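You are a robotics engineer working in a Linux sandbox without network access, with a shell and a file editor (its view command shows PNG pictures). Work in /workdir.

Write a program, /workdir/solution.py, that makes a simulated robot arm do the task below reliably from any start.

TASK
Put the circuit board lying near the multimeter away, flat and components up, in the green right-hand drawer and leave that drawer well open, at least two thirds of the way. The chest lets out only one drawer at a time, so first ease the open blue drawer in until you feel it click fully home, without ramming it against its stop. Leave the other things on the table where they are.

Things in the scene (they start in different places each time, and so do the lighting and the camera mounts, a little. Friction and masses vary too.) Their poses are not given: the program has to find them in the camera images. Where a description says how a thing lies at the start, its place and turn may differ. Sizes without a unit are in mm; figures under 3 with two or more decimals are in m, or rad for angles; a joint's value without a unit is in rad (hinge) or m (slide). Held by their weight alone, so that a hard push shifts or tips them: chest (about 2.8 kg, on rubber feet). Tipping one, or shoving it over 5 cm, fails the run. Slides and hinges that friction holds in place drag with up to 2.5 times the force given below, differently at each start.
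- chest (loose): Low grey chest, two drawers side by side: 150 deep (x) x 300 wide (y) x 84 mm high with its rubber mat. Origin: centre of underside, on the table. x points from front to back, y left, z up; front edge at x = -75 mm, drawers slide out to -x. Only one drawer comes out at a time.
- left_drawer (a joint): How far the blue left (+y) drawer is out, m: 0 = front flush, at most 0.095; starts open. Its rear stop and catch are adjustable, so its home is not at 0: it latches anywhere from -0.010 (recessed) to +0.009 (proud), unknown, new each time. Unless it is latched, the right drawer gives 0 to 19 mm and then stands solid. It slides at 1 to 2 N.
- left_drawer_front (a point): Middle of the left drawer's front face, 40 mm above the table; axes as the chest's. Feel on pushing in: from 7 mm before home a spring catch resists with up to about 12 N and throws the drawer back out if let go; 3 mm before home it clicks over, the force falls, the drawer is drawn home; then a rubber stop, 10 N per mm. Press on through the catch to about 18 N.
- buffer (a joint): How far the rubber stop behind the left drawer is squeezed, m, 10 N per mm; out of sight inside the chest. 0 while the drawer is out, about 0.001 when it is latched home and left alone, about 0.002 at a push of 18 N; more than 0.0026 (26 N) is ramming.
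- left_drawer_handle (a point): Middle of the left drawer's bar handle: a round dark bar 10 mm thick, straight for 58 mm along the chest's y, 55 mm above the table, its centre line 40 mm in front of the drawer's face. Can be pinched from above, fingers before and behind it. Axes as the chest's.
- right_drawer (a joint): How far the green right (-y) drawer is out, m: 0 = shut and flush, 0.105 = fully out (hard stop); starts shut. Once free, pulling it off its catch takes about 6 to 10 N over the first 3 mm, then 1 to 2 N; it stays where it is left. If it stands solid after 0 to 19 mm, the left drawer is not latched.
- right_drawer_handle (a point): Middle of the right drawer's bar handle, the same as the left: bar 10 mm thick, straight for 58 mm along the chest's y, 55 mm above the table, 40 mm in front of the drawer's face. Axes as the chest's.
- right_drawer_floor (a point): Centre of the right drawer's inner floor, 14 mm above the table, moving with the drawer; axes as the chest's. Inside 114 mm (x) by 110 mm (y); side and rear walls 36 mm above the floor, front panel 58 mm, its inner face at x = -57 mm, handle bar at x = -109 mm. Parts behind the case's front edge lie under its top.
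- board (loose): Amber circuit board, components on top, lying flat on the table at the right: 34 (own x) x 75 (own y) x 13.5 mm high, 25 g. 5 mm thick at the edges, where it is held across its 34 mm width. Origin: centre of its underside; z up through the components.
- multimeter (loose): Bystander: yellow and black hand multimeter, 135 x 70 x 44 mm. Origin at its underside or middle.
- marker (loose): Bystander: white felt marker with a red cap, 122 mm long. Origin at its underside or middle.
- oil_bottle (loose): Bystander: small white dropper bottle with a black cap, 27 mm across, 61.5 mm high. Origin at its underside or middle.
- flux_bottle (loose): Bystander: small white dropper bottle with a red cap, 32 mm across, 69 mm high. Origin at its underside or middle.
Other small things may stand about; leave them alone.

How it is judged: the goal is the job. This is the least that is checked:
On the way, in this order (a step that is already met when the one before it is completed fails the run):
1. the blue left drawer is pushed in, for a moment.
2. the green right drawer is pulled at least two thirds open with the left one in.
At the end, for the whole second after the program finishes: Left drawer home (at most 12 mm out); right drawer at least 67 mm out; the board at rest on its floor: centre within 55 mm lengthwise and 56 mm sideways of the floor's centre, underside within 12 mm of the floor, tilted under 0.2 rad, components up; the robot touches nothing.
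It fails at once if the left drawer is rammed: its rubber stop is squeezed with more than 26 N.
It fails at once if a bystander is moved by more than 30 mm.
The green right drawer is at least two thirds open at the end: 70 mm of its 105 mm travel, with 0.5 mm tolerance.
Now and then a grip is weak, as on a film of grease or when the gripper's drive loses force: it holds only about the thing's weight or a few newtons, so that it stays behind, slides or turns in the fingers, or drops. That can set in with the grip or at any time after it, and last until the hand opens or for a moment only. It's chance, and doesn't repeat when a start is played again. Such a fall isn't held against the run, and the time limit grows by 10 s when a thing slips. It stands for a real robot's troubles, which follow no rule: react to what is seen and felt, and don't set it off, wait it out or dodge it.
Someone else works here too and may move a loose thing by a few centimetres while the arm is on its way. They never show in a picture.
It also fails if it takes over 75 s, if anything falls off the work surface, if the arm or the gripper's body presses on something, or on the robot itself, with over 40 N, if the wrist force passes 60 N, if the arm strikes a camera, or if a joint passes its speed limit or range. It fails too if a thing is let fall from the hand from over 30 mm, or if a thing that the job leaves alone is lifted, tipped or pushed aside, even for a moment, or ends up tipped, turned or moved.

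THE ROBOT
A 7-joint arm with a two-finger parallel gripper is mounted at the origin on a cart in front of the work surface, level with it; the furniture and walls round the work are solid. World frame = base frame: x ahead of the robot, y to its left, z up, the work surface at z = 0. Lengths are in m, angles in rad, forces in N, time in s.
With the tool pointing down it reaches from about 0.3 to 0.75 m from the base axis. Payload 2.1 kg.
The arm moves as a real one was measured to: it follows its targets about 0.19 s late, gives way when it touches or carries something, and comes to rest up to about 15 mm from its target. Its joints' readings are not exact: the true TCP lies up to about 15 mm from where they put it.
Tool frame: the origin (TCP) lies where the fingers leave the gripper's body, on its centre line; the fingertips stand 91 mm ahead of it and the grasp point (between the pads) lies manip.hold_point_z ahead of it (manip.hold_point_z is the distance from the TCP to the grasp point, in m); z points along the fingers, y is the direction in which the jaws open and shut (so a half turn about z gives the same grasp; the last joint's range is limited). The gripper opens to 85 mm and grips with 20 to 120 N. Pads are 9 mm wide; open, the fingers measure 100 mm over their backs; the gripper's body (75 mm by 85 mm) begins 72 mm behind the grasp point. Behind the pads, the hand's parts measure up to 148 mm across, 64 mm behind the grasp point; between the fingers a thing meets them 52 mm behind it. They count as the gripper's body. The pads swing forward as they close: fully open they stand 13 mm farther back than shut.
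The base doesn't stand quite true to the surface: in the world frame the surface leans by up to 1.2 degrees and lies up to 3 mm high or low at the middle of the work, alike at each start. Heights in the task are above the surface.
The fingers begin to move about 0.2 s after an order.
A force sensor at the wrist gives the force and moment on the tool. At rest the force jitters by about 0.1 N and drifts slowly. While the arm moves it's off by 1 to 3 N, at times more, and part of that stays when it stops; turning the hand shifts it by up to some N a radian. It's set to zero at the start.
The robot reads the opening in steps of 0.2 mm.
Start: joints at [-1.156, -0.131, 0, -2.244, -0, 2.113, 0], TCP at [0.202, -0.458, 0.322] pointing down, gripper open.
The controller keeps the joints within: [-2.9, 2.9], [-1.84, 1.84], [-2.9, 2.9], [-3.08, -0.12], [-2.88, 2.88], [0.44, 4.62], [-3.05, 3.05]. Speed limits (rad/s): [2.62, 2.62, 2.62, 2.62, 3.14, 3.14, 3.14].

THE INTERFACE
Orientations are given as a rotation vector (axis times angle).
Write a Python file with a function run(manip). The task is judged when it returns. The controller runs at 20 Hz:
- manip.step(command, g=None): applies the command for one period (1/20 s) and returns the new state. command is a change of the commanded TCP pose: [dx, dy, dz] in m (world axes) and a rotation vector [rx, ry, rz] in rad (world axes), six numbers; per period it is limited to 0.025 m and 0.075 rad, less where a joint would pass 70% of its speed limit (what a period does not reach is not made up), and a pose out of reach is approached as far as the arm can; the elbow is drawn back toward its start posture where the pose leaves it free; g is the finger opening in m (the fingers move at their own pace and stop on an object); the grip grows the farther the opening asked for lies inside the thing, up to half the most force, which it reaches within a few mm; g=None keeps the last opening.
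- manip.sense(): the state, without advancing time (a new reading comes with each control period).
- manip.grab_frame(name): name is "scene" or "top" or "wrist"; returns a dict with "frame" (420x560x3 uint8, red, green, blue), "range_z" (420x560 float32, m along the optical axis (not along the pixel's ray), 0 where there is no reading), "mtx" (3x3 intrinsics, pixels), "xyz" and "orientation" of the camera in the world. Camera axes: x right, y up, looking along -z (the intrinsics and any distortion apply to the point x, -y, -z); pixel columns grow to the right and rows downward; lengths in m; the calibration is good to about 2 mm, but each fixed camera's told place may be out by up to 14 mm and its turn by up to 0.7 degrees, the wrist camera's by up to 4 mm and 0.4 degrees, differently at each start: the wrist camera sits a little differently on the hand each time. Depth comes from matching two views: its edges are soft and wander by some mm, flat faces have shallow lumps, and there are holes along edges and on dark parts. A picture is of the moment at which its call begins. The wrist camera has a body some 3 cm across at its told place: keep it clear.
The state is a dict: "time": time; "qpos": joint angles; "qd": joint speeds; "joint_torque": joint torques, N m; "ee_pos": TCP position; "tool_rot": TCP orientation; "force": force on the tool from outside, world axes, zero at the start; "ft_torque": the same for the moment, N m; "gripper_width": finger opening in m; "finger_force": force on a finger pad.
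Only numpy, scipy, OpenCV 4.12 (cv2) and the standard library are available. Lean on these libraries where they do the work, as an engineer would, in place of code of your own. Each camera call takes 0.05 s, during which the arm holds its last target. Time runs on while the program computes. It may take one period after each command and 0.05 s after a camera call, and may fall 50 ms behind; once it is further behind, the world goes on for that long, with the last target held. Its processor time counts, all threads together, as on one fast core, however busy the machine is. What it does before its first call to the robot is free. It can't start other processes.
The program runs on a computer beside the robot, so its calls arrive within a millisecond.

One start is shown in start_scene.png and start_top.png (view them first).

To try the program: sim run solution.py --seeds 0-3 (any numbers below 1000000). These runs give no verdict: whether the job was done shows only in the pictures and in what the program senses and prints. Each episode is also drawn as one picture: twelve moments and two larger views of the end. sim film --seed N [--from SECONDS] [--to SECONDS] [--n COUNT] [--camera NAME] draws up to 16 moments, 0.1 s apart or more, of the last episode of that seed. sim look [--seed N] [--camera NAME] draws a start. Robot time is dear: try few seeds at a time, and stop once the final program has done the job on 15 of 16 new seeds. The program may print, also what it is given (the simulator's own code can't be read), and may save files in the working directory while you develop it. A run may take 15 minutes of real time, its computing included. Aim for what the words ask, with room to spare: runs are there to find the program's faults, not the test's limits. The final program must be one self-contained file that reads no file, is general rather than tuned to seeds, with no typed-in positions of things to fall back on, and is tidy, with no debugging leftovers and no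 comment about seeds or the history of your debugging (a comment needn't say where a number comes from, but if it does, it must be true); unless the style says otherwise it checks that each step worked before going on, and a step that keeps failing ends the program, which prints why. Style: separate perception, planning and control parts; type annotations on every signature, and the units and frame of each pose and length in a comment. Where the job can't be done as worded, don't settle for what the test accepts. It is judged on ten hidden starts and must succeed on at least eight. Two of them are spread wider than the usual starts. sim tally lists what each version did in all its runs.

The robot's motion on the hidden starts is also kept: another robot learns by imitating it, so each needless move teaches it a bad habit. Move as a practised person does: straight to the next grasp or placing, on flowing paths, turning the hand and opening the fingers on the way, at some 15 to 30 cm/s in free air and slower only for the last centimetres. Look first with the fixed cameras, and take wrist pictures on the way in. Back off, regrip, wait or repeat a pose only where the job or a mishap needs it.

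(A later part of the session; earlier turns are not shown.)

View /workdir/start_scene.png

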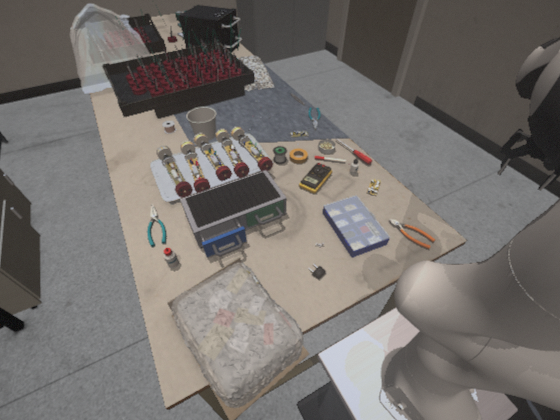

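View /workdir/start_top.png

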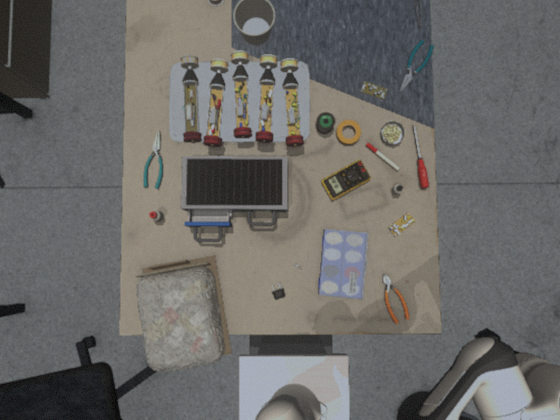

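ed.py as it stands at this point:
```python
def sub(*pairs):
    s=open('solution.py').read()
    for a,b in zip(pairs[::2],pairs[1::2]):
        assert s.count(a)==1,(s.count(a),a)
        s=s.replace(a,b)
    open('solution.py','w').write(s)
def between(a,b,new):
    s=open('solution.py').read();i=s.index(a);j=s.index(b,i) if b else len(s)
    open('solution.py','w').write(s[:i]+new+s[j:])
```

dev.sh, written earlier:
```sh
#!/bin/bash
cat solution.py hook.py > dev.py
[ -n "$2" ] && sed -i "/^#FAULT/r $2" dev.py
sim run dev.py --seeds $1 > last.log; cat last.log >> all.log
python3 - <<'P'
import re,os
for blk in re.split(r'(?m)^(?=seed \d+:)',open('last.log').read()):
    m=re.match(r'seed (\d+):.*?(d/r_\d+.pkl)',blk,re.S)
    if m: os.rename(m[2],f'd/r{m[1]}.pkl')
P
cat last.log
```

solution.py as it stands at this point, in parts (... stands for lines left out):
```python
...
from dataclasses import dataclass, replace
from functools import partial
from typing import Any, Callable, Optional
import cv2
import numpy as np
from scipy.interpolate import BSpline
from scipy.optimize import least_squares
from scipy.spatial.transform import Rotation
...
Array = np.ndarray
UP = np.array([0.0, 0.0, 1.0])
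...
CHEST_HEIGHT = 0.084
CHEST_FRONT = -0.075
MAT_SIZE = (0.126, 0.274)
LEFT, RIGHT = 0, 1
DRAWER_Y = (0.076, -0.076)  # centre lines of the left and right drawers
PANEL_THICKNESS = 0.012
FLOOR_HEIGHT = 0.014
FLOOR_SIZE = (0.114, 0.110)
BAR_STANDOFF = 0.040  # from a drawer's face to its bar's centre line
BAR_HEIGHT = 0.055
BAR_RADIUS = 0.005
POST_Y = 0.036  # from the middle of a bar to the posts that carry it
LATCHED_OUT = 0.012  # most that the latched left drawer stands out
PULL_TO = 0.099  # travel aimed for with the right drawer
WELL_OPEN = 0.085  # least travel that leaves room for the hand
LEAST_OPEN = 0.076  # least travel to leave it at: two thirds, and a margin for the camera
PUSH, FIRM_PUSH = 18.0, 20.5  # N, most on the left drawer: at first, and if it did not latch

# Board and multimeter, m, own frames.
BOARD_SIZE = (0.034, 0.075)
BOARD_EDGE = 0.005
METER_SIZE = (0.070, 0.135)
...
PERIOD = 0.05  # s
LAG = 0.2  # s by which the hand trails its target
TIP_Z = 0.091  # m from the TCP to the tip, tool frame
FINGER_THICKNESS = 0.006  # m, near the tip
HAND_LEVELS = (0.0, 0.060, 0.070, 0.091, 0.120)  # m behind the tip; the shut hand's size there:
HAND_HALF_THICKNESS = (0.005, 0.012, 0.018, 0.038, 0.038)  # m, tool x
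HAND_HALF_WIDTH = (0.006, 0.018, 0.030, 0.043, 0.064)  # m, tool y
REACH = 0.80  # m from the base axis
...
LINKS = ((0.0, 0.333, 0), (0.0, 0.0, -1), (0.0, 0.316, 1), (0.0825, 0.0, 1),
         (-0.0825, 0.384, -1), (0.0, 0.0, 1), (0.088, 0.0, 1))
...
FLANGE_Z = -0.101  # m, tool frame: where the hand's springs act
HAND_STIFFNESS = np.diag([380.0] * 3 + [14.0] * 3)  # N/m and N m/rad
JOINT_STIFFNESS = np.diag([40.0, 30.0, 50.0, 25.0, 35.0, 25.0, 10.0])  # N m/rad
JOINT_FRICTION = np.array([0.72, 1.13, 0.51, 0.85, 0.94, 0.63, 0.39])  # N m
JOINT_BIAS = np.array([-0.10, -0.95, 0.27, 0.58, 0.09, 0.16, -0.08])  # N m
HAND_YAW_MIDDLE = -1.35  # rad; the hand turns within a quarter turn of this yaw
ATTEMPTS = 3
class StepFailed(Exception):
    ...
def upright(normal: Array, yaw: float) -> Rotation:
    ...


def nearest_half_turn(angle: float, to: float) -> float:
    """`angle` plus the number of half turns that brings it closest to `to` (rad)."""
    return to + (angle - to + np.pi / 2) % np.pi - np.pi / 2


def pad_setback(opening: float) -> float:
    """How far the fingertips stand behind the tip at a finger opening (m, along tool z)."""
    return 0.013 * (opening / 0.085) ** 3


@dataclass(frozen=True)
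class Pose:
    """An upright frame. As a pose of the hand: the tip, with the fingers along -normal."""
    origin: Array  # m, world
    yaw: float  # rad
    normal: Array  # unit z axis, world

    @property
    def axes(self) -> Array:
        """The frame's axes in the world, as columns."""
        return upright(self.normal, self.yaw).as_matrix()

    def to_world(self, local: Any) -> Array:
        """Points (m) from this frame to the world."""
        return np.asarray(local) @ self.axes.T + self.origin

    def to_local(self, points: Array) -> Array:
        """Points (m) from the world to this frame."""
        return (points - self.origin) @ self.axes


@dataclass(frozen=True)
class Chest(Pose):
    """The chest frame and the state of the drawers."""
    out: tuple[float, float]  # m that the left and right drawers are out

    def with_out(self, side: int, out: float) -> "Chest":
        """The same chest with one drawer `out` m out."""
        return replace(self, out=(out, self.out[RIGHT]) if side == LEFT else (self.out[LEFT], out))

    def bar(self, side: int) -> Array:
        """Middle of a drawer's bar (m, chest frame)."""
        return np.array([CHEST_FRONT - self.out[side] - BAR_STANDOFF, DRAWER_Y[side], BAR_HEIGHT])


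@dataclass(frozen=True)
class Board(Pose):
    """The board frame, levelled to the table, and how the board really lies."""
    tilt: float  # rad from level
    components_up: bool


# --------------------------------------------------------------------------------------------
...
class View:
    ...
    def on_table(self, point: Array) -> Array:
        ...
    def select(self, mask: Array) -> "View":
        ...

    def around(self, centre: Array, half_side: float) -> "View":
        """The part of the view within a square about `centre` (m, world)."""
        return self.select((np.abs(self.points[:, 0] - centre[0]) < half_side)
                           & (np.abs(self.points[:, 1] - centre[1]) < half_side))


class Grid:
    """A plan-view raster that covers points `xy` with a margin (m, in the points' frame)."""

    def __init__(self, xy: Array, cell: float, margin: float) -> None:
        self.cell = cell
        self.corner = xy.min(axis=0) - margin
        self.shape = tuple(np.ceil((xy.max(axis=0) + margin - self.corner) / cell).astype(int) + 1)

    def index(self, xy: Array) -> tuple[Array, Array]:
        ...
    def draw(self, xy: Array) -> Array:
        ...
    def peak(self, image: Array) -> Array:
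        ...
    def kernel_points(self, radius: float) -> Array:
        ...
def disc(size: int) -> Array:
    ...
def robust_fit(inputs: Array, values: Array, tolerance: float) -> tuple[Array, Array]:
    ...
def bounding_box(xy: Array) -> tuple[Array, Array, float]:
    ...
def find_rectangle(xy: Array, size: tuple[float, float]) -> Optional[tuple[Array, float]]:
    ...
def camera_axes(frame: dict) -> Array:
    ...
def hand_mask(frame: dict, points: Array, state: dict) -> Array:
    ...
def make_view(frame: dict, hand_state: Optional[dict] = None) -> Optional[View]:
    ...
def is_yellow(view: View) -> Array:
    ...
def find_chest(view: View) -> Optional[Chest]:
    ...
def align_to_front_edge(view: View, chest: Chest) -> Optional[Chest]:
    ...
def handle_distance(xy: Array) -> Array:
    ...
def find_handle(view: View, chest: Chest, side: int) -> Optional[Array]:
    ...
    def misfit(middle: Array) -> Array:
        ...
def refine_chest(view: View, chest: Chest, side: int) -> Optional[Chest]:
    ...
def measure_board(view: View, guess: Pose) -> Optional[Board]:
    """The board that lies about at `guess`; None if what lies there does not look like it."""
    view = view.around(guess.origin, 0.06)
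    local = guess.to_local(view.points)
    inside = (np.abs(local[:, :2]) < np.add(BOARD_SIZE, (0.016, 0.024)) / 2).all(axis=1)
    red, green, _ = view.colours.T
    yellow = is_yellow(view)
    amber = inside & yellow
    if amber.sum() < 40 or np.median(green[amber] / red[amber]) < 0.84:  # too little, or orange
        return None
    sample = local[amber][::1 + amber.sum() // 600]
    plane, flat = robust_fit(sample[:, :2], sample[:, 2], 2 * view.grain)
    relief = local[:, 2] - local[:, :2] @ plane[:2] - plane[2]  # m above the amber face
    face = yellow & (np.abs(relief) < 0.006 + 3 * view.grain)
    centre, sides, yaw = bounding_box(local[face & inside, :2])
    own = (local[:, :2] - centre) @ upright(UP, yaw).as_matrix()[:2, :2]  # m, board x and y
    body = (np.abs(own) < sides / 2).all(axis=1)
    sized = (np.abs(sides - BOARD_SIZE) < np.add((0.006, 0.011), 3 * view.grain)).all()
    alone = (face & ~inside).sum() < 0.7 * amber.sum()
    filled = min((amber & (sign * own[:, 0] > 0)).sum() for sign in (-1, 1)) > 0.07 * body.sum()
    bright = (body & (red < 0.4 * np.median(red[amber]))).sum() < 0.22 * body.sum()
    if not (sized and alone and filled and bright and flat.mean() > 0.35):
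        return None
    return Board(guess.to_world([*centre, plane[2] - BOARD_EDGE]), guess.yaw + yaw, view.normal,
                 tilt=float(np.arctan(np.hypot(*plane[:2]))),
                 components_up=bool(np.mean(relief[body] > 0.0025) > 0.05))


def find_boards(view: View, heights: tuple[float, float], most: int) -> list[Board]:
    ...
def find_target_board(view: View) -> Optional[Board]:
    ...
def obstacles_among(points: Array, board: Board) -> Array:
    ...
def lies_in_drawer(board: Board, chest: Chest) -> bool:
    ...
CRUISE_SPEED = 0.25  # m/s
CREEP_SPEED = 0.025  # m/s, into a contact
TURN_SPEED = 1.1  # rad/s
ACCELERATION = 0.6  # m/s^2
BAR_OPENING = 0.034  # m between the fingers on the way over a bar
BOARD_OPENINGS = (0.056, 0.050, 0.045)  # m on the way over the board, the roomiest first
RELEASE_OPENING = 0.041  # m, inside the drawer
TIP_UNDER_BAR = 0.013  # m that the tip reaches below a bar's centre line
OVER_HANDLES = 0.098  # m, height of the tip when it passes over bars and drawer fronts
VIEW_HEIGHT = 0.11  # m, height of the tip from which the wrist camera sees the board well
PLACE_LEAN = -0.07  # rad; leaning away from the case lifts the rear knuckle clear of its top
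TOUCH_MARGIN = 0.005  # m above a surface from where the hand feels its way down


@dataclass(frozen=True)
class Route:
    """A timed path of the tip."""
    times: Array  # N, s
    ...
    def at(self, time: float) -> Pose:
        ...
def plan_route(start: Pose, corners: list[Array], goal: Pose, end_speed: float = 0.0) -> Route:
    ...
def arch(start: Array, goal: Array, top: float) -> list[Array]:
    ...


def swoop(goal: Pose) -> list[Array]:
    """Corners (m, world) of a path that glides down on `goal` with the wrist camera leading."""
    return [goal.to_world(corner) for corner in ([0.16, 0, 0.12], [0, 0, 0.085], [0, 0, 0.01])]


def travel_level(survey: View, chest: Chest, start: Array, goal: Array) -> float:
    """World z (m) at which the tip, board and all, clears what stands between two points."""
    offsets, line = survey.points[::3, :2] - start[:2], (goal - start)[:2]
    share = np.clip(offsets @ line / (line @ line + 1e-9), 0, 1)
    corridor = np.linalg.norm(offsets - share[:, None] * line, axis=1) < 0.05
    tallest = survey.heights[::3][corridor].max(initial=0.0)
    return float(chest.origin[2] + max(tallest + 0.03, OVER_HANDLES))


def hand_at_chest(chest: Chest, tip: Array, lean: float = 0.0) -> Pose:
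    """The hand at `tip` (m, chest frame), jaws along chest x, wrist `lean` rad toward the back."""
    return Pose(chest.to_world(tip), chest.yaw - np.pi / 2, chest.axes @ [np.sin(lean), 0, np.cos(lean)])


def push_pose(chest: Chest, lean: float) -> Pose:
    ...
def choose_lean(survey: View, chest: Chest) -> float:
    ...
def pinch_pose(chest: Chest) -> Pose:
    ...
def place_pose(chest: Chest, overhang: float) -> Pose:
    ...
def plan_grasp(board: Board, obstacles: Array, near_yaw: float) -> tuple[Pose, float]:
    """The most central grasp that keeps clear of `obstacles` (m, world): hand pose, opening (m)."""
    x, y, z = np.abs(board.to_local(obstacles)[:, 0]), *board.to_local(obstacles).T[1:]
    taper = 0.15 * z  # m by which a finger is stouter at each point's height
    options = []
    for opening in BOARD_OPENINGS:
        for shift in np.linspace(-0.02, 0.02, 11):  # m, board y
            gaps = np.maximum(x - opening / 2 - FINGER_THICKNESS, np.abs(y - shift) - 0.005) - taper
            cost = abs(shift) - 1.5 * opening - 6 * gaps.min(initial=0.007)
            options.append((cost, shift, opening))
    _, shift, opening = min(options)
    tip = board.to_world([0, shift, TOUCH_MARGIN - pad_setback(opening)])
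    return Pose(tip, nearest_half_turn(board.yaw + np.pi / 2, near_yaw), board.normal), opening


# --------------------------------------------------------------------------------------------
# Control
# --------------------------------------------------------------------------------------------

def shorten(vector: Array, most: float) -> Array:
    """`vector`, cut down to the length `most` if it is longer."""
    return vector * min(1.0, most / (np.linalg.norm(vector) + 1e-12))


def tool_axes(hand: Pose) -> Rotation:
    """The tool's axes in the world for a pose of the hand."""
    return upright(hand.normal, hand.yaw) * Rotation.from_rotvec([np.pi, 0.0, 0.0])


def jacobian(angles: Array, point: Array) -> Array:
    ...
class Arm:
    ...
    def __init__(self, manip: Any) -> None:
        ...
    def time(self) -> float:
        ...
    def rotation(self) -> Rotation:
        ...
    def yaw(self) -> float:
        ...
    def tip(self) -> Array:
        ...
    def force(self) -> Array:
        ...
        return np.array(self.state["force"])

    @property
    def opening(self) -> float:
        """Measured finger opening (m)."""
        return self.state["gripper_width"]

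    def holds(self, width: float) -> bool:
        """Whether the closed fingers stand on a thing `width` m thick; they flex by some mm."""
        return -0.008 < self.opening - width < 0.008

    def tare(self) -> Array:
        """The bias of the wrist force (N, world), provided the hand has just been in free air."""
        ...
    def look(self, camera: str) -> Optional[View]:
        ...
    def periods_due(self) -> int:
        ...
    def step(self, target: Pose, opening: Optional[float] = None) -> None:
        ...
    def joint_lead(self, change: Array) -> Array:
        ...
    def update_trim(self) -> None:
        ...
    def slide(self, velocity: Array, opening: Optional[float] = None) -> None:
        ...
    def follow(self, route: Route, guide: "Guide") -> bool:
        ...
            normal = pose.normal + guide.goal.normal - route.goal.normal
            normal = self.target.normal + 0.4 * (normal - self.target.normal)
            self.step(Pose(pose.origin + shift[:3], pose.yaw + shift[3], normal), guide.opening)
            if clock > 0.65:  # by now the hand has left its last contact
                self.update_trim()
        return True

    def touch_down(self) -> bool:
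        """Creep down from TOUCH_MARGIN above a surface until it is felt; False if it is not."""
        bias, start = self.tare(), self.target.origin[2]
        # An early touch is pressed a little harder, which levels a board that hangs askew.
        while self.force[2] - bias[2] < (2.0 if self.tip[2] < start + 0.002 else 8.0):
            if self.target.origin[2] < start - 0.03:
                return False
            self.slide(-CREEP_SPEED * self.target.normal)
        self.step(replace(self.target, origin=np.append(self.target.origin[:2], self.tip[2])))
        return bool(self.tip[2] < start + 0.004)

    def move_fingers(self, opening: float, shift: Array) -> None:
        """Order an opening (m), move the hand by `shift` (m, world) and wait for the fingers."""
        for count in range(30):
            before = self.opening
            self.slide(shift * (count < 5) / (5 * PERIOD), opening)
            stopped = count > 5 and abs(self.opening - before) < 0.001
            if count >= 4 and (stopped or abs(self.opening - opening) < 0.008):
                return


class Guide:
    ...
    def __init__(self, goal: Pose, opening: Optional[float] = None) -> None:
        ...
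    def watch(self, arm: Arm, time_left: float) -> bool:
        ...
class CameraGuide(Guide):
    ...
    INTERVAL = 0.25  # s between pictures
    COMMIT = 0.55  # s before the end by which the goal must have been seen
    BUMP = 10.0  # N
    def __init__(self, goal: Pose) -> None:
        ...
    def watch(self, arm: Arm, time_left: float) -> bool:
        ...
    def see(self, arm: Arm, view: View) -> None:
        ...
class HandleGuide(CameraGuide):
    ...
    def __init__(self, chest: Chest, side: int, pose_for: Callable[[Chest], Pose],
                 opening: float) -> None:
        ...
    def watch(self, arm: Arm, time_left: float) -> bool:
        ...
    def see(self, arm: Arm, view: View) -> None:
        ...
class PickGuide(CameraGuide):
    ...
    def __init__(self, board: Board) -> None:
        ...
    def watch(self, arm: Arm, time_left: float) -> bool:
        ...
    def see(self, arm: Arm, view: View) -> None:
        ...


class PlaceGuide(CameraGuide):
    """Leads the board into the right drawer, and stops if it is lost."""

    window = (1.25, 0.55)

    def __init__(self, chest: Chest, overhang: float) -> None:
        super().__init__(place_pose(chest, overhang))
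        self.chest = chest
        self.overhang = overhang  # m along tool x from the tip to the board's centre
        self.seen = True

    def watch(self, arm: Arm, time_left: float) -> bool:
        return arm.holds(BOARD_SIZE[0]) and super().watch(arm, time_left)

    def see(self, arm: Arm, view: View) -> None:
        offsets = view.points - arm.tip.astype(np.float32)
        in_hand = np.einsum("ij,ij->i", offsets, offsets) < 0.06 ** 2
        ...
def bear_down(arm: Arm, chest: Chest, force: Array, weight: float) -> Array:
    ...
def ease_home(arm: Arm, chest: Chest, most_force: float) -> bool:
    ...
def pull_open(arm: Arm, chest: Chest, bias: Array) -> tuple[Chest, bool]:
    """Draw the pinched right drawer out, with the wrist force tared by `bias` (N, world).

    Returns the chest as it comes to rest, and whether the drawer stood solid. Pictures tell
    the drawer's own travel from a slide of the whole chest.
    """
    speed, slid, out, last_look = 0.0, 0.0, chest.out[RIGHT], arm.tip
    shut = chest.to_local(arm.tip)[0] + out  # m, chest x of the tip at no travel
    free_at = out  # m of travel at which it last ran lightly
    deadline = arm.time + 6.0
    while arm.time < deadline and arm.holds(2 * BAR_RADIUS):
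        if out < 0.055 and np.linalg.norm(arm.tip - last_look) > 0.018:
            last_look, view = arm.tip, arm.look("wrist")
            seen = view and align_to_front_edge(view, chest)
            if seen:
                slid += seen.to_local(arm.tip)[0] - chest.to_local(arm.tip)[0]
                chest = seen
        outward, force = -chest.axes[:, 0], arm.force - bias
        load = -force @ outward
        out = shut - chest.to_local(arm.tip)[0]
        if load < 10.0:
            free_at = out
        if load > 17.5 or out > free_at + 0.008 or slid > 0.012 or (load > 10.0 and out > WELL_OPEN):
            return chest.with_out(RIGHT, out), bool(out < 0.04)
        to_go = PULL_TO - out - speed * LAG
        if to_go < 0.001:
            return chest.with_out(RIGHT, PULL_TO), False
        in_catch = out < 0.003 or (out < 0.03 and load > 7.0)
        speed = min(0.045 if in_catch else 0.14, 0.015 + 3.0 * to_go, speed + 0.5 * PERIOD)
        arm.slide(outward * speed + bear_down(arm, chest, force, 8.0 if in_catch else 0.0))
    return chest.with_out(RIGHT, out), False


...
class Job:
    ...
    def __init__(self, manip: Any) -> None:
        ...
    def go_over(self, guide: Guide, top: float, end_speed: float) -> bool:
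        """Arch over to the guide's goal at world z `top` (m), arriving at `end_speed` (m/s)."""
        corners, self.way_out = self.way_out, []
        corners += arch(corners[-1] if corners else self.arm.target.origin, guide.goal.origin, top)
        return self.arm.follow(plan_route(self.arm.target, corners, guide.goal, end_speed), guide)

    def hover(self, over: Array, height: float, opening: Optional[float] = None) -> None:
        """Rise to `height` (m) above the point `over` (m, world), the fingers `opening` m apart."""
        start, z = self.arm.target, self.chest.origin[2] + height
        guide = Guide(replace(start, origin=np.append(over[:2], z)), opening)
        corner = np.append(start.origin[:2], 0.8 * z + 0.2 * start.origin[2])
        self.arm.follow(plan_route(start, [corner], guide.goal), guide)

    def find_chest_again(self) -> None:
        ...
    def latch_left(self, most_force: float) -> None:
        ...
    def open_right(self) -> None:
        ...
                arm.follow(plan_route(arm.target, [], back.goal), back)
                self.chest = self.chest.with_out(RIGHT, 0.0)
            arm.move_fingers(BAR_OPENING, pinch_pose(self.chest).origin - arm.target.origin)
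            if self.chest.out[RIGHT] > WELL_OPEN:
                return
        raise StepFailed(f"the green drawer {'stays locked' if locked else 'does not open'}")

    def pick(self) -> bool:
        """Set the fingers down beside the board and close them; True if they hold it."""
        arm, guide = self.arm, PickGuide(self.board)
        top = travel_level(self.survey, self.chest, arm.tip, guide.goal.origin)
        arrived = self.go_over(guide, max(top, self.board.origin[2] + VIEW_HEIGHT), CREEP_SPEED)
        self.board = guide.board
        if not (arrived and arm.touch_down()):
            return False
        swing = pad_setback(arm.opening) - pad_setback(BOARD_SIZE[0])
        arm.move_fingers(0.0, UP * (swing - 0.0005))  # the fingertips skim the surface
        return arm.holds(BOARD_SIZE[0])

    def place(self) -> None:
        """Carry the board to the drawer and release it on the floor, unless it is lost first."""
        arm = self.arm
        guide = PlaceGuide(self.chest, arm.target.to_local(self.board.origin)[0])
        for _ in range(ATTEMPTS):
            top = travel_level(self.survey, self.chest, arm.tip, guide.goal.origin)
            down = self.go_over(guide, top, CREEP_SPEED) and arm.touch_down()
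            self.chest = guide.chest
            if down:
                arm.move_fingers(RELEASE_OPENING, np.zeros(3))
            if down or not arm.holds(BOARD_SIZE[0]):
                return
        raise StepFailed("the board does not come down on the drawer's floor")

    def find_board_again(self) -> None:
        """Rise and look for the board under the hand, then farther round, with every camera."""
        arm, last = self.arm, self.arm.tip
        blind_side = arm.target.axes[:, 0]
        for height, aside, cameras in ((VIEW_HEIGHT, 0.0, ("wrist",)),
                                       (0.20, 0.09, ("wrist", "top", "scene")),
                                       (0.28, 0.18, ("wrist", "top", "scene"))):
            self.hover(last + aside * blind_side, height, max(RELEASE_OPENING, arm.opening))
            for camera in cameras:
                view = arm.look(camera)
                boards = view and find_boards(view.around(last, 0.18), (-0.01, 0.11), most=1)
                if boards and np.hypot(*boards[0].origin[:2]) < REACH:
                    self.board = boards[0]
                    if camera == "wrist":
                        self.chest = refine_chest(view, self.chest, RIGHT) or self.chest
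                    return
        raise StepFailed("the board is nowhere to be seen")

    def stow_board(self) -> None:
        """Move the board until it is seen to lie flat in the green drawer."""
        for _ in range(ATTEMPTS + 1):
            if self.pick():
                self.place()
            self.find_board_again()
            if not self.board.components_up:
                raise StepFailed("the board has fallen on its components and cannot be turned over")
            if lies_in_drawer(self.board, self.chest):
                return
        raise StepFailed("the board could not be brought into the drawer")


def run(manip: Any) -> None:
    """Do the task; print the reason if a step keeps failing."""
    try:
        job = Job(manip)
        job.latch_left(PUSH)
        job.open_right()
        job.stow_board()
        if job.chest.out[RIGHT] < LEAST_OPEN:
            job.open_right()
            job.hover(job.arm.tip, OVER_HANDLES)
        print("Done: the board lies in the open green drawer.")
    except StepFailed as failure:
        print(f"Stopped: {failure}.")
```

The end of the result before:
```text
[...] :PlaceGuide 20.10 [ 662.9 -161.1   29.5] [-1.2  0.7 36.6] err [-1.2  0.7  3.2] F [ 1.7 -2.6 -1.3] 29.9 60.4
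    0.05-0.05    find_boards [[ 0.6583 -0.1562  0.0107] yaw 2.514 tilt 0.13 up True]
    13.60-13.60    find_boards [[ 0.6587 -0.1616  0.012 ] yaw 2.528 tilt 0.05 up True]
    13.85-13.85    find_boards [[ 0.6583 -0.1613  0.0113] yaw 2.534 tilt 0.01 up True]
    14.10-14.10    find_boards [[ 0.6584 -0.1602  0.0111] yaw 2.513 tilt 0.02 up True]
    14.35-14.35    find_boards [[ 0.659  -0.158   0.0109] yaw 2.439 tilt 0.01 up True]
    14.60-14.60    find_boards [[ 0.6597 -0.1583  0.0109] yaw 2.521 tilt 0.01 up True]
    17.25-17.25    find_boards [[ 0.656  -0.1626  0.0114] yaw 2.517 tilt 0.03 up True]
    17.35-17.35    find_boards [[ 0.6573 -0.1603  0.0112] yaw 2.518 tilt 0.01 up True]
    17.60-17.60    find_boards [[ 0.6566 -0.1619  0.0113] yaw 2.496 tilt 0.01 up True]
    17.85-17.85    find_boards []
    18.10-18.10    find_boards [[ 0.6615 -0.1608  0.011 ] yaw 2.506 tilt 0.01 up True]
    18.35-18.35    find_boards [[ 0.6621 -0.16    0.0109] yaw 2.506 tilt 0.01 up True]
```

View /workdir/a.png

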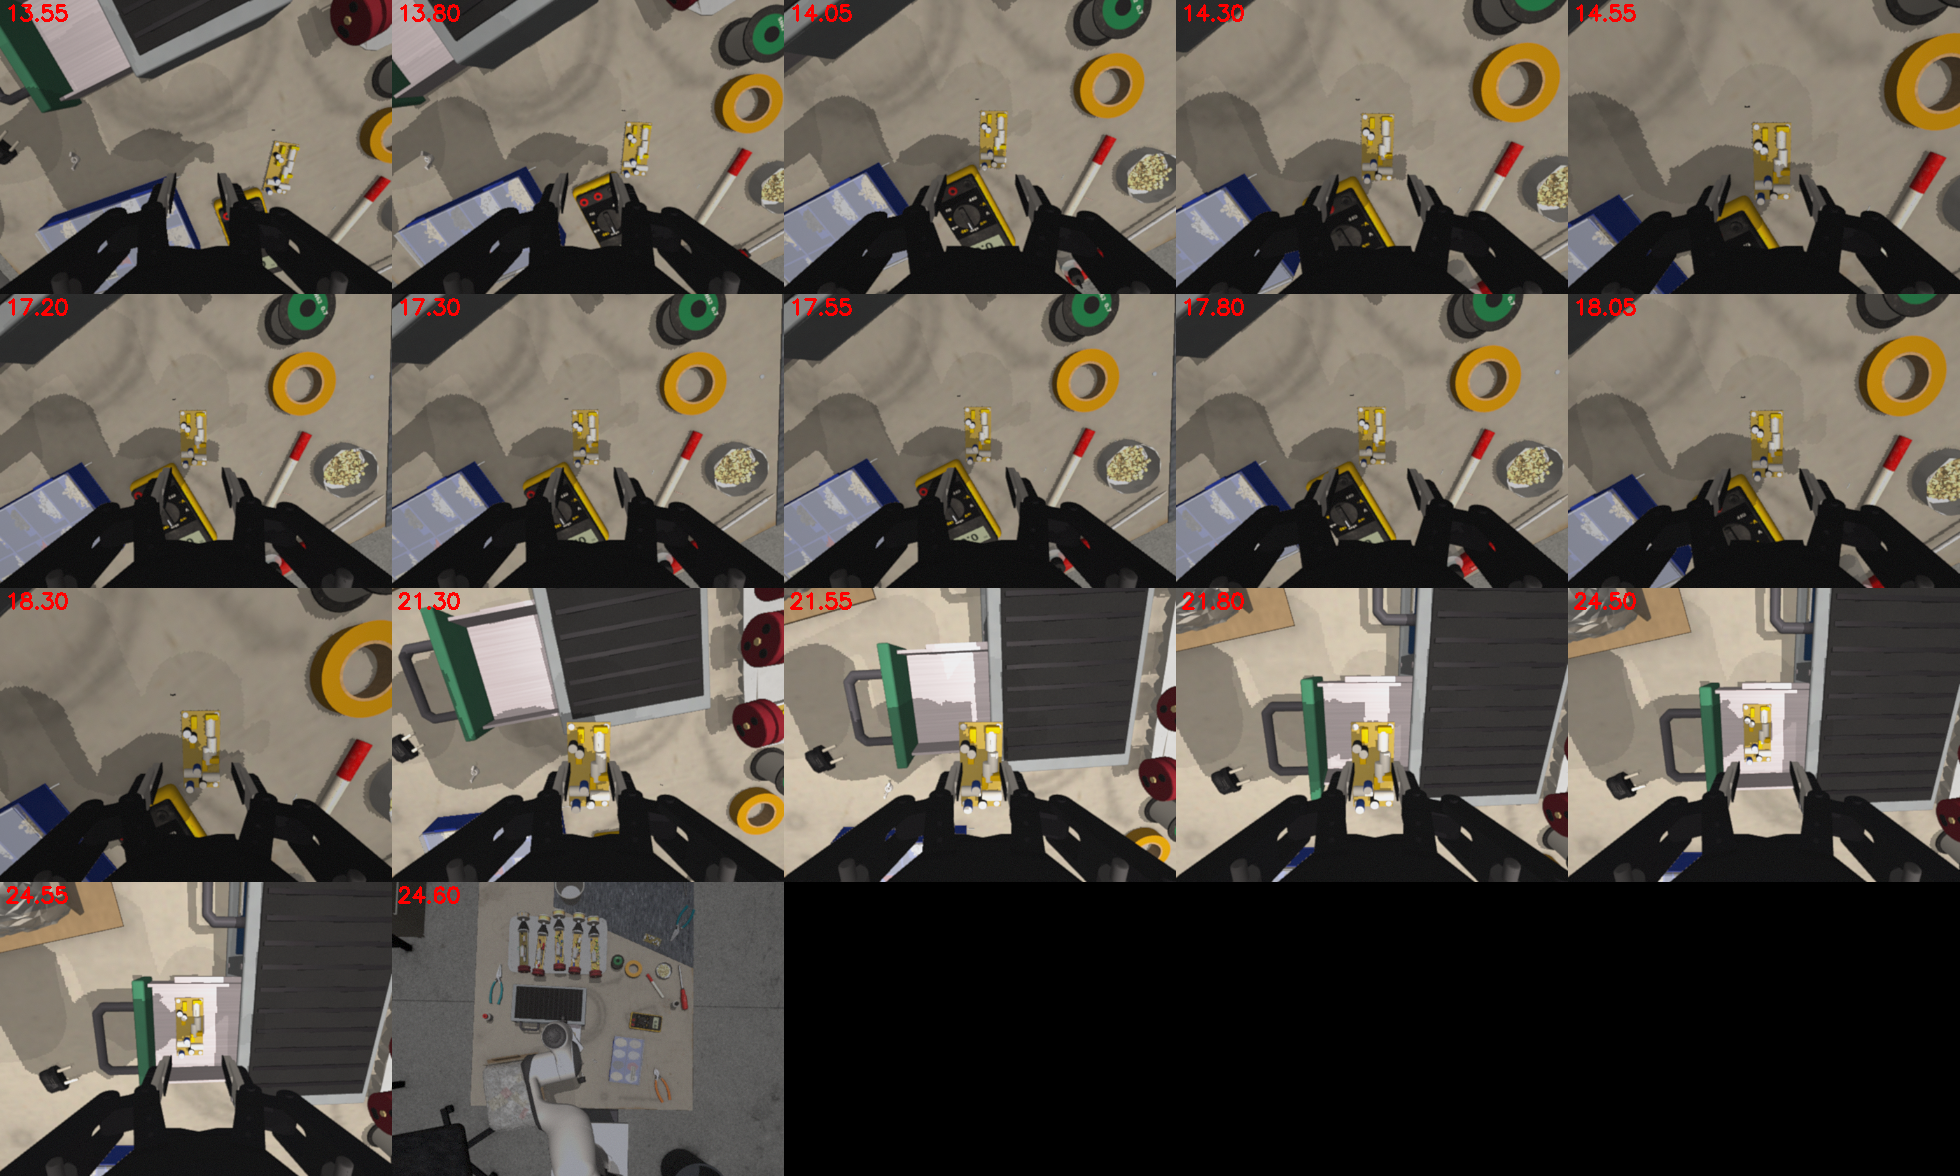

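```bash
cd /workdir; python3 - <<'E'
from ed import *
sub('PULL_TO = 0.099','PULL_TO = 0.100','to_go = PULL_TO - out - speed * LAG','to_go = PULL_TO - out - speed * LAG - 0.003  # the arm coasts and springs back a little',
'"""The board frame, levelled to the table, and how the board really lies."""','"""The board frame, taken as level unless the board clearly leans."""',
'''    return Board(guess.to_world([*centre, plane[2] - BOARD_EDGE]), guess.yaw + yaw, view.normal,
                 tilt=float(np.arctan(np.hypot(*plane[:2]))),
                 components_up=bool(np.mean(relief[body] > 0.0025) > 0.05))
''','''    tilt = float(np.arctan(np.hypot(*plane[:2])))
    leans = tilt * BOARD_SIZE[0] > 0.002 + 3 * view.grain
    normal = guess.axes @ np.append(-plane[:2], 1.0) * np.cos(tilt) if leans else view.normal
    origin = guess.to_world([*centre, centre @ plane[:2] + plane[2]]) - BOARD_EDGE * normal
    return Board(origin, guess.yaw + yaw, normal, tilt,
                 components_up=bool(np.mean(relief[body] > 0.0025) > 0.05))
''')
between('def arch(','def swoop','''def arch(start: Array, goal: Pose, top: float) -> list[Array]:
    """Corners of a path up from `start`, across at z = `top` and down on `goal` (m, world)."""
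    first = np.append(start[:2], max(top, start[2]))
    last = goal.origin + goal.normal * (top - goal.origin[2]) / goal.normal[2]
    inset = (last - first) * min(0.33, 0.12 / (np.linalg.norm(last - first) + 1e-6))
    rise = [start + 0.1 * (first - start), first] if top > start[2] + 0.01 else []
    return [*rise, first + inset, last - inset, last, goal.origin + 0.1 * (last - goal.origin)]


''')
between('def travel_level','def hand_at_chest','''def travel_level(survey: View, chest: Chest, start: Array, goal: Array) -> float:
    """World z (m) at which the tip, board and all, clears what stands between two points."""
    tallest = survey.along(start, goal, 0.05).heights.max(initial=0.0)
    return float(chest.origin[2] + max(tallest + 0.03, OVER_HANDLES))


''')
sub('''class Grid:''','''class Grid:''','''< half_side))


''','''< half_side))

    def along(self, start: Array, end: Array, radius: float) -> "View":
        """The part of the view within `radius` of the line from `start` to `end` (m, world)."""
        line = (end - start)[:2]
        view = self.around((start + end) / 2, np.abs(line).max() / 2 + radius)
        offsets = view.points[:, :2] - start[:2]
        share = np.clip(offsets @ line / (line @ line + 1e-9), 0, 1)
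        return view.select(np.linalg.norm(offsets - share[:, None] * line, axis=1) < radius)


''','self.arm.target.origin, guide.goal.origin, top)','self.arm.target.origin, guide.goal, top)',
'''    return Pose(tip, nearest_half_turn(board.yaw + np.pi / 2, near_yaw), board.normal), opening''',
'''    slant = shorten(board.normal[:2], np.sin(MOST_GRASP_LEAN))
    normal = np.append(slant, np.sqrt(1 - slant @ slant))
    return Pose(tip, nearest_half_turn(board.yaw + np.pi / 2, near_yaw), normal), opening''',
'TOUCH_MARGIN = 0.005','MOST_GRASP_LEAN = 0.45  # rad, to follow a board that has fallen askew\nTOUCH_MARGIN = 0.005',
'''def shorten(vector: Array, most: float) -> Array:
    """`vector`, cut down to the length `most` if it is longer."""
    return vector * min(1.0, most / (np.linalg.norm(vector) + 1e-12))


''','','def pad_setback','''def shorten(vector: Array, most: float) -> Array:
    """`vector`, cut down to the length `most` (same unit) if it is longer."""
    return vector * min(1.0, most / (np.linalg.norm(vector) + 1e-12))


def pad_setback''')
between('    def touch_down','    def move_fingers','''    def touch_down(self, depth: float) -> float:
        """Creep on until a surface is felt, by at most `depth` m; returns how far it got (m)."""
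        bias, start = self.tare(), self.target
        while True:
            sunk = -start.to_local(self.tip)[2]
            # An early touch is pressed a little harder, which levels a board that hangs askew.
            felt = (self.force - bias) @ start.normal > (2.0 if sunk > -0.004 else 8.0)
            if felt or sunk > depth or start.to_local(self.target.origin)[2] < -depth - 0.015:
                self.step(replace(start, origin=start.to_world([0.0, 0.0, -sunk])))
                return sunk
            self.slide(-CREEP_SPEED * start.normal)

''')
sub('''        self.seen = True

    def watch(self, arm: Arm, time_left: float) -> bool:
        return arm.holds(BOARD_SIZE[0]) and super().watch(arm, time_left)
''','''        self.seen = True
        self.last_held = start  # m, world: the tip when the grip last had the board's width

    def watch(self, arm: Arm, time_left: float) -> bool:
        if arm.holds(BOARD_SIZE[0]):
            self.last_held = arm.tip
        return not arm.is_shut and super().watch(arm, time_left)
''','chest: Chest, overhang: float) -> None:','chest: Chest, start: Array, overhang: float) -> None:',
'''    def holds(self''','''    @property
    def is_shut(self) -> bool:
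        """Whether the fingers have met, with nothing between them."""
        return self.opening < 0.001 and self.state["finger_force"] < 10.0

    def holds(self''')
between('    def pick(self)','def run(','''    def pick(self) -> bool:
        """Set the fingers down beside the board and close them; True if they hold it."""
        arm, guide = self.arm, PickGuide(self.board)
        top = travel_level(self.survey, self.chest, arm.tip, guide.goal.origin)
        arrived = self.go_over(guide, max(top, self.board.origin[2] + VIEW_HEIGHT), CREEP_SPEED)
        self.board = guide.board
        if not arrived or arm.touch_down(0.016) < -0.005:
            return False
        swing = pad_setback(arm.opening) - pad_setback(BOARD_SIZE[0])
        arm.move_fingers(0.0, UP * (swing - 0.0005))  # the fingertips skim the surface
        if arm.holds(BOARD_SIZE[0]):
            return True
        arm.move_fingers(guide.final_opening, np.zeros(3))
        return False

    def place(self) -> Optional[Array]:
        """Set the board down in the drawer. If it is lost on the way, returns where (m, world)."""
        arm = self.arm
        guide = PlaceGuide(self.chest, arm.tip, arm.target.to_local(self.board.origin)[0])
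        for _ in range(ATTEMPTS):
            top = travel_level(self.survey, self.chest, arm.tip, guide.goal.origin)
            down = self.go_over(guide, top, CREEP_SPEED) and arm.touch_down(0.016) > -0.015
            self.chest = guide.chest
            if down:
                arm.move_fingers(RELEASE_OPENING, np.zeros(3))
                return None
            if arm.is_shut:
                return guide.last_held
        raise StepFailed("the board does not come down on the drawer's floor")

    def look_for_board(self, lost_at: Optional[Array]) -> None:
        """Find the board after a release, or after a mishap at `lost_at` (m, world)."""
        arm, taken_from = self.arm, self.board.origin
        spot = arm.tip if lost_at is None else lost_at
        blind_side = arm.target.axes[:, 0]
        viewpoints = [(0.15, 0.04), (0.22, 0.11), (0.30, 0.20)]  # m: height, shift to the blind side
        if lost_at is None:
            viewpoints[0] = (VIEW_HEIGHT, 0.0)
        for height, shift in viewpoints:
            self.hover(spot + shift * blind_side, height, max(RELEASE_OPENING, arm.opening))
            for camera in ("wrist", "top", "scene"):
                view = arm.look(camera)
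                boards = view and find_boards(view.along(taken_from, spot, 0.16), (-0.01, 0.11), 1)
                if boards and np.hypot(*boards[0].origin[:2]) < REACH:
                    self.board = boards[0]
                    if camera == "wrist":
                        self.chest = refine_chest(view, self.chest, RIGHT) or self.chest
                    else:  # a fixed camera is trusted for the height above the table only
                        drop = view.on_table(self.board.origin)[2] - self.chest.origin[2]
                        self.board = replace(self.board, origin=self.board.origin - drop * UP)
                    return
        raise StepFailed("the board is nowhere to be seen")

    def stow_board(self) -> None:
        """Move the board until it is seen to lie flat in the green drawer."""
        for _ in range(ATTEMPTS + 1):
            self.look_for_board(self.place() if self.pick() else self.board.origin)
            if not self.board.components_up:
                raise StepFailed("the board has fallen on its components and cannot be turned over")
            if lies_in_drawer(self.board, self.chest):
                return
        raise StepFailed("the board could not be brought into the drawer")


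''')
sub('replace(start, origin=np.append(over[:2], z)), opening)','Pose(np.append(over[:2], z), start.yaw, self.chest.normal), opening)')
E
cat > f_drop.py <<'E'
def _fault(s,g):
    st=s.m.sense();t=st['time'];F=s.fault
    if 'Place' in s.tag: F.setdefault('t',t+0.9+(s.pics[0][2]['xyz'][0]*1e5%1)*1.3)
    if 't' in F and F['t']<t<F['t']+.2: return .04
    return s.g
E
./dev.sh 1-4 f_drop.py | grep -v 'refine\|move_fing\|find_chest'
```

```text
seed 1: ran (26.75 s)
  peaks (forces smoothed over 0.04 s; joint_speed as a share of its limit): {'wrist_N': 14.32, 'joint_speed': 0.3}
  printed:
    Done: the board lies in the open green drawer.
    0.05-0.05    find_boards [[ 0.4289 -0.3063 -0.0053] yaw 2.902 tilt 0.25 up True]
    0.05-3.70 follow:HandleGuide True w 0 ff 0
    3.70-6.20 ease_home True w -0 ff 5.8
    6.20-8.60 follow:HandleGuide True w 0.034 ff 0
    9.00-10.55 pull_open [[0.6164 0.0838 0.0085] yaw 0.092 out 0.0000 0.1000 n [0.0014 0.012 ] False] w 0.0057 ff 60
    12.45-12.45    find_boards []
    12.70-12.70    find_boards []
    12.95-12.95    find_boards [[ 0.4316 -0.3318  0.0099] yaw 2.891 tilt 0.02 up True]
    13.20-13.20    find_boards [[ 0.434  -0.3312  0.0101] yaw 2.866 tilt 0.03 up True]
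    13.45-13.45    find_boards [[ 0.4342 -0.3315  0.0097] yaw 2.852 tilt 0.03 up True]
    13.70-13.70    find_boards [[ 0.4347 -0.331   0.0095] yaw 2.851 tilt 0.01 up True]
    10.90-14.15 follow:PickGuide True w 0.0559 ff 0
    14.15-14.70 touch_down 0.007433 w 0.0559 ff 3.9
    15.15-17.05 follow:PlaceGuide False w 0.0002 ff 0
    17.05-18.40 follow:Guide True w 0.0409 ff 0
    18.45-18.45    find_boards [[ 0.4633 -0.1638  0.0513] yaw 0.267 tilt 0.00 up True]
    18.45-18.45    lies_in_drawer False
    18.70-18.70    find_boards [[ 0.463  -0.1638  0.0513] yaw 0.275 tilt 0.02 up True]
    18.95-18.95    find_boards [[ 0.4633 -0.1643  0.0512] yaw 0.269 tilt 0.00 up True]
    19.20-19.20    find_boards [[ 0.4636 -0.1645  0.051 ] yaw 0.281 tilt 0.01 up True]
    19.45-19.45    find_boards [[ 0.464  -0.1631  0.0509] yaw 0.273 tilt 0.03 up True]
    19.70-19.70    find_boards [[ 0.4644 -0.1632  0.0504] yaw 0.281 tilt 0.02 up True]
    19.95-19.95    find_boards [[ 0.4645 -0.1632  0.0502] yaw 0.286 tilt 0.00 up True]
    18.45-20.25 follow:PickGuide True w 0.0559 ff 0
    20.25-20.85 touch_down 0.00774 w 0.0559 ff 3.7
    21.30-23.45 follow:PlaceGuide True w 0.0299 ff 60.3
    23.45-23.95 touch_down 0.006243 w 0.0299 ff 62.4
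    24.20-25.30 follow:Guide True w 0.0409 ff 0
    25.35-25.35    find_boards [[ 0.5019 -0.0032  0.0237] yaw 0.025 tilt 0.01 up True]
    25.35-25.35    lies_in_drawer True
    d/r_47416222.pkl
seed 2: ran (26.97 s, 0.07 s of it while the program computed)
  peaks (forces smoothed over 0.04 s; joint_speed as a share of its limit): {'wrist_N': 14.51, 'joint_speed': 0.38}; upsets: ['board was moved 19 mm at 13.0 s']
  printed:
    Done: the board lies in the open green drawer.
    0.12-0.12    find_boards [[ 0.4676 -0.2951  0.0106] yaw 2.119 tilt 0.23 up True]
    0.12-4.08 follow:HandleGuide True w 0 ff 0
    4.08-6.53 ease_home True w -0 ff 6.4
    6.53-8.97 follow:HandleGuide True w 0.034 ff 0
    9.38-10.97 pull_open [[0.6337 0.124  0.0075] yaw -0.118 out 0.0000 0.1000 n [-0.0041  0.0096] False] w 0.006 ff 58.9
    13.18-13.18    find_boards [[ 0.4718 -0.3164  0.009 ] yaw 2.182 tilt 0.01 up True]
    13.43-13.43    find_boards [[ 0.4707 -0.3174  0.0085] yaw 2.143 tilt 0.03 up True]
    13.68-13.68    find_boards [[ 0.4719 -0.3161  0.0075] yaw 2.141 tilt 0.00 up True]
    13.93-13.93    find_boards [[ 0.473  -0.3147  0.0074] yaw 2.151 tilt 0.01 up True]
    14.18-14.18    find_boards [[ 0.4735 -0.3142  0.0074] yaw 2.154 tilt 0.00 up True]
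    14.43-14.43    find_boards [[ 0.4731 -0.3141  0.0076] yaw 2.155 tilt 0.00 up True]
    11.32-14.62 follow:PickGuide True w 0.0499 ff 0
    14.62-15.07 touch_down 0.005591 w 0.0499 ff 3.4
    15.47-17.68 follow:PlaceGuide False w 0.0002 ff 0
    17.68-19.02 follow:Guide True w 0.0409 ff 0
    19.07-19.07    find_boards [[ 0.4938 -0.0544  0.0075] yaw 2.597 tilt 0.01 up True]
    19.07-19.07    lies_in_drawer False
    19.38-19.38    find_boards [[ 0.4939 -0.0536  0.0074] yaw 2.595 tilt 0.00 up True]
    19.62-19.62    find_boards [[ 0.4937 -0.0526  0.0072] yaw 2.592 tilt 0.01 up True]
    19.88-19.88    find_boards [[ 0.493  -0.0517  0.0071] yaw 2.598 tilt 0.02 up True]
    20.12-20.12    find_boards [[ 0.4926 -0.0508  0.0072] yaw 2.605 tilt 0.01 up True]
    20.38-20.38    find_boards [[ 0.4925 -0.0504  0.0071] yaw 2.597 tilt 0.00 up True]
    19.07-20.57 follow:PickGuide True w 0.0559 ff 0
    20.57-21.07 touch_down 0.005895 w 0.0561 ff 4.3
    21.52-23.77 follow:PlaceGuide True w 0.0297 ff 59.7
    23.77-24.18 touch_down 0.00401 w 0.0297 ff 59.9
    24.43-25.52 follow:Guide True w 0.0409 ff 0
    25.57-25.57    find_boards [[0.5086 0.064  0.0218] yaw 3.020 tilt 0.01 up True]
    25.57-25.57    lies_in_drawer True
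    d/r_46777437.pkl
seed 3: ran (28.55 s, 0.05 s of it while the program computed)
  peaks (forces smoothed over 0.04 s; joint_speed as a share of its limit): {'wrist_N': 14.18, 'joint_speed': 0.44}; upsets: ['board was moved 25 mm at 12.9 s']
  printed:
    Done: the board lies in the open green drawer.
    0.10-0.10    find_boards [[ 0.5198 -0.3635  0.0052] yaw 0.231 tilt 0.09 up True]
    0.10-4.05 follow:HandleGuide True w 0 ff 0
    4.05-6.75 ease_home True w -0 ff 6.7
    6.75-9.20 follow:HandleGuide True w 0.034 ff 0
    9.60-11.25 pull_open [[0.6442 0.1439 0.008 ] yaw 0.002 out 0.0000 0.1000 n [0.0013 0.0114] False] w 0.0058 ff 59.3
    13.70-13.70    find_boards [[ 0.5033 -0.3389  0.0101] yaw 0.210 tilt 0.00 up True]
    13.95-13.95    find_boards [[ 0.5038 -0.3381  0.0093] yaw 0.217 tilt 0.02 up True]
    14.20-14.20    find_boards [[ 0.5046 -0.3381  0.0091] yaw 0.203 tilt 0.02 up True]
    14.45-14.45    find_boards [[ 0.5053 -0.3375  0.0091] yaw 0.209 tilt 0.01 up True]
    14.70-14.70    find_boards [[ 0.5059 -0.3364  0.0092] yaw 0.216 tilt 0.01 up True]
    11.60-14.90 follow:PickGuide True w 0.0559 ff 0
    14.90-15.45 touch_down 0.007166 w 0.0559 ff 2.2
    15.90-18.20 follow:PlaceGuide False w 0 ff 0
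    18.20-19.60 follow:Guide True w 0.0409 ff 0
    19.65-19.65    find_boards [[ 0.5317 -0.0448  0.008 ] yaw 1.014 tilt 0.01 up True]
    19.65-19.65    lies_in_drawer False
    20.45-20.45    find_boards [[ 0.5323 -0.0454  0.0084] yaw 1.012 tilt 0.01 up True]
    20.70-20.70    find_boards [[ 0.5325 -0.0455  0.0084] yaw 1.014 tilt 0.01 up True]
    20.95-20.95    find_boards [[ 0.5332 -0.045   0.0084] yaw 1.015 tilt 0.00 up True]
    21.20-21.20    find_boards [[ 0.5328 -0.0433  0.0087] yaw 1.020 tilt 0.01 up True]
    21.45-21.45    find_boards [[ 0.5333 -0.0425  0.0086] yaw 1.011 tilt 0.02 up True]
    19.65-21.65 follow:PickGuide True w 0.0499 ff 0
    21.65-22.20 touch_down 0.00705 w 0.0499 ff 4.1
    22.60-25.30 follow:PlaceGuide True w 0.0299 ff 60
    25.30-25.75 touch_down 0.005418 w 0.0299 ff 61.1
    26.00-27.10 follow:Guide True w 0.0409 ff 0
    27.15-27.15    find_boards [[0.5246 0.0672 0.0231] yaw 0.001 tilt 0.00 up True]
    27.15-27.15    lies_in_drawer True
    d/r_48203472.pkl
seed 4: ran (28.1 s)
  peaks (forces smoothed over 0.04 s; joint_speed as a share of its limit): {'wrist_N': 12.44, 'joint_speed': 0.54}
  printed:
    Stopped: the board could not be brought into the drawer.
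    0.05-0.05    find_boards [[ 0.5372 -0.3456 -0.0079] yaw 1.556 tilt 0.01 up True]
    0.05-4.15 follow:HandleGuide True w 0 ff 0
    4.15-6.65 ease_home True w -0 ff 5.4
    6.65-9.05 follow:HandleGuide True w 0.034 ff 0
    9.45-11.05 pull_open [[0.6607 0.1734 0.0048] yaw -0.013 out 0.0000 0.1000 n [-0.0011  0.0116] False] w 0.0062 ff 58.7
    13.65-13.65    find_boards []
    13.90-13.90    find_boards [[ 0.5471 -0.3602  0.0064] yaw 1.569 tilt 0.01 up True]
    14.15-14.15    find_boards [[ 0.551  -0.3596  0.0058] yaw 1.580 tilt 0.00 up True]
    14.40-14.40    find_boards [[ 0.5511 -0.3588  0.0055] yaw 1.586 tilt 0.02 up True]
    14.65-14.65    find_boards [[ 0.5517 -0.3581  0.0055] yaw 1.586 tilt 0.00 up True]
    11.40-14.90 follow:PickGuide True w 0.0559 ff 0
    14.90-15.25 touch_down 0.003239 w 0.0559 ff 1.9
    15.70-17.70 follow:PlaceGuide False w 0.0002 ff 0
    17.70-18.95 follow:Guide True w 0.0409 ff 0
    19.00-19.00    find_boards [[ 0.5482 -0.1619  0.028 ] yaw 1.020 tilt 0.61 up True]
    19.00-19.00    lies_in_drawer False
    19.50-19.50    find_boards [[ 0.5491 -0.1614  0.0278] yaw 1.049 tilt 0.59 up True]
    19.75-19.75    find_boards []
    20.00-20.00    find_boards []
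    19.00-20.15 follow:PickGuide False w 0.0559 ff 0
    20.15-21.35 follow:Guide True w 0.0559 ff 0
    21.40-21.40    find_boards [[ 0.5496 -0.1619  0.0278] yaw 1.041 tilt 0.61 up True]
    21.40-21.40    lies_in_drawer False
    21.95-21.95    find_boards []
    22.20-22.20    find_boards [[ 0.5517 -0.1613  0.029 ] yaw 1.034 tilt 0.60 up True]
    22.45-22.45    find_boards [[ 0.5531 -0.1599  0.0295] yaw 1.081 tilt 0.62 up True]
    22.70-22.70    find_boards []
    22.95-22.95    find_boards []
    21.40-22.95 follow:PickGuide False w 0.0559 ff 0
    22.95-24.15 follow:Guide True w 0.0559 ff 0
    24.20-24.20    find_boards [[ 0.5499 -0.1623  0.0278] yaw 1.012 tilt 0.61 up True]
    24.20-24.20    lies_in_drawer False
    24.75-24.75    find_boards [[ 0.5494 -0.1616  0.0278] yaw 1.040 tilt 0.60 up True]
    25.00-25.00    find_boards [[ 0.5519 -0.1611  0.029 ] yaw 1.047 tilt 0.59 up True]
    25.25-25.25    find_boards []
    25.50-25.50    find_boards []
    24.20-25.50 follow:PickGuide False w 0.0559 ff 0
    25.50-26.65 follow:Guide True w 0.0559 ff 0
    26.70-26.70    find_boards [[ 0.5493 -0.1623  0.0277] yaw 1.011 tilt 0.61 up True]
    26.70-26.70    lies_in_drawer False
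    d/r_47793304.pkl
seed 1 drawn, picture: /workdir/pics/film_43_1.png
seed 2 drawn, picture: /workdir/pics/film_43_2.png
seed 3 drawn, picture: /workdir/pics/film_43_3.png
seed 4 drawn, picture: /workdir/pics/film_43_4.png
4 run
```

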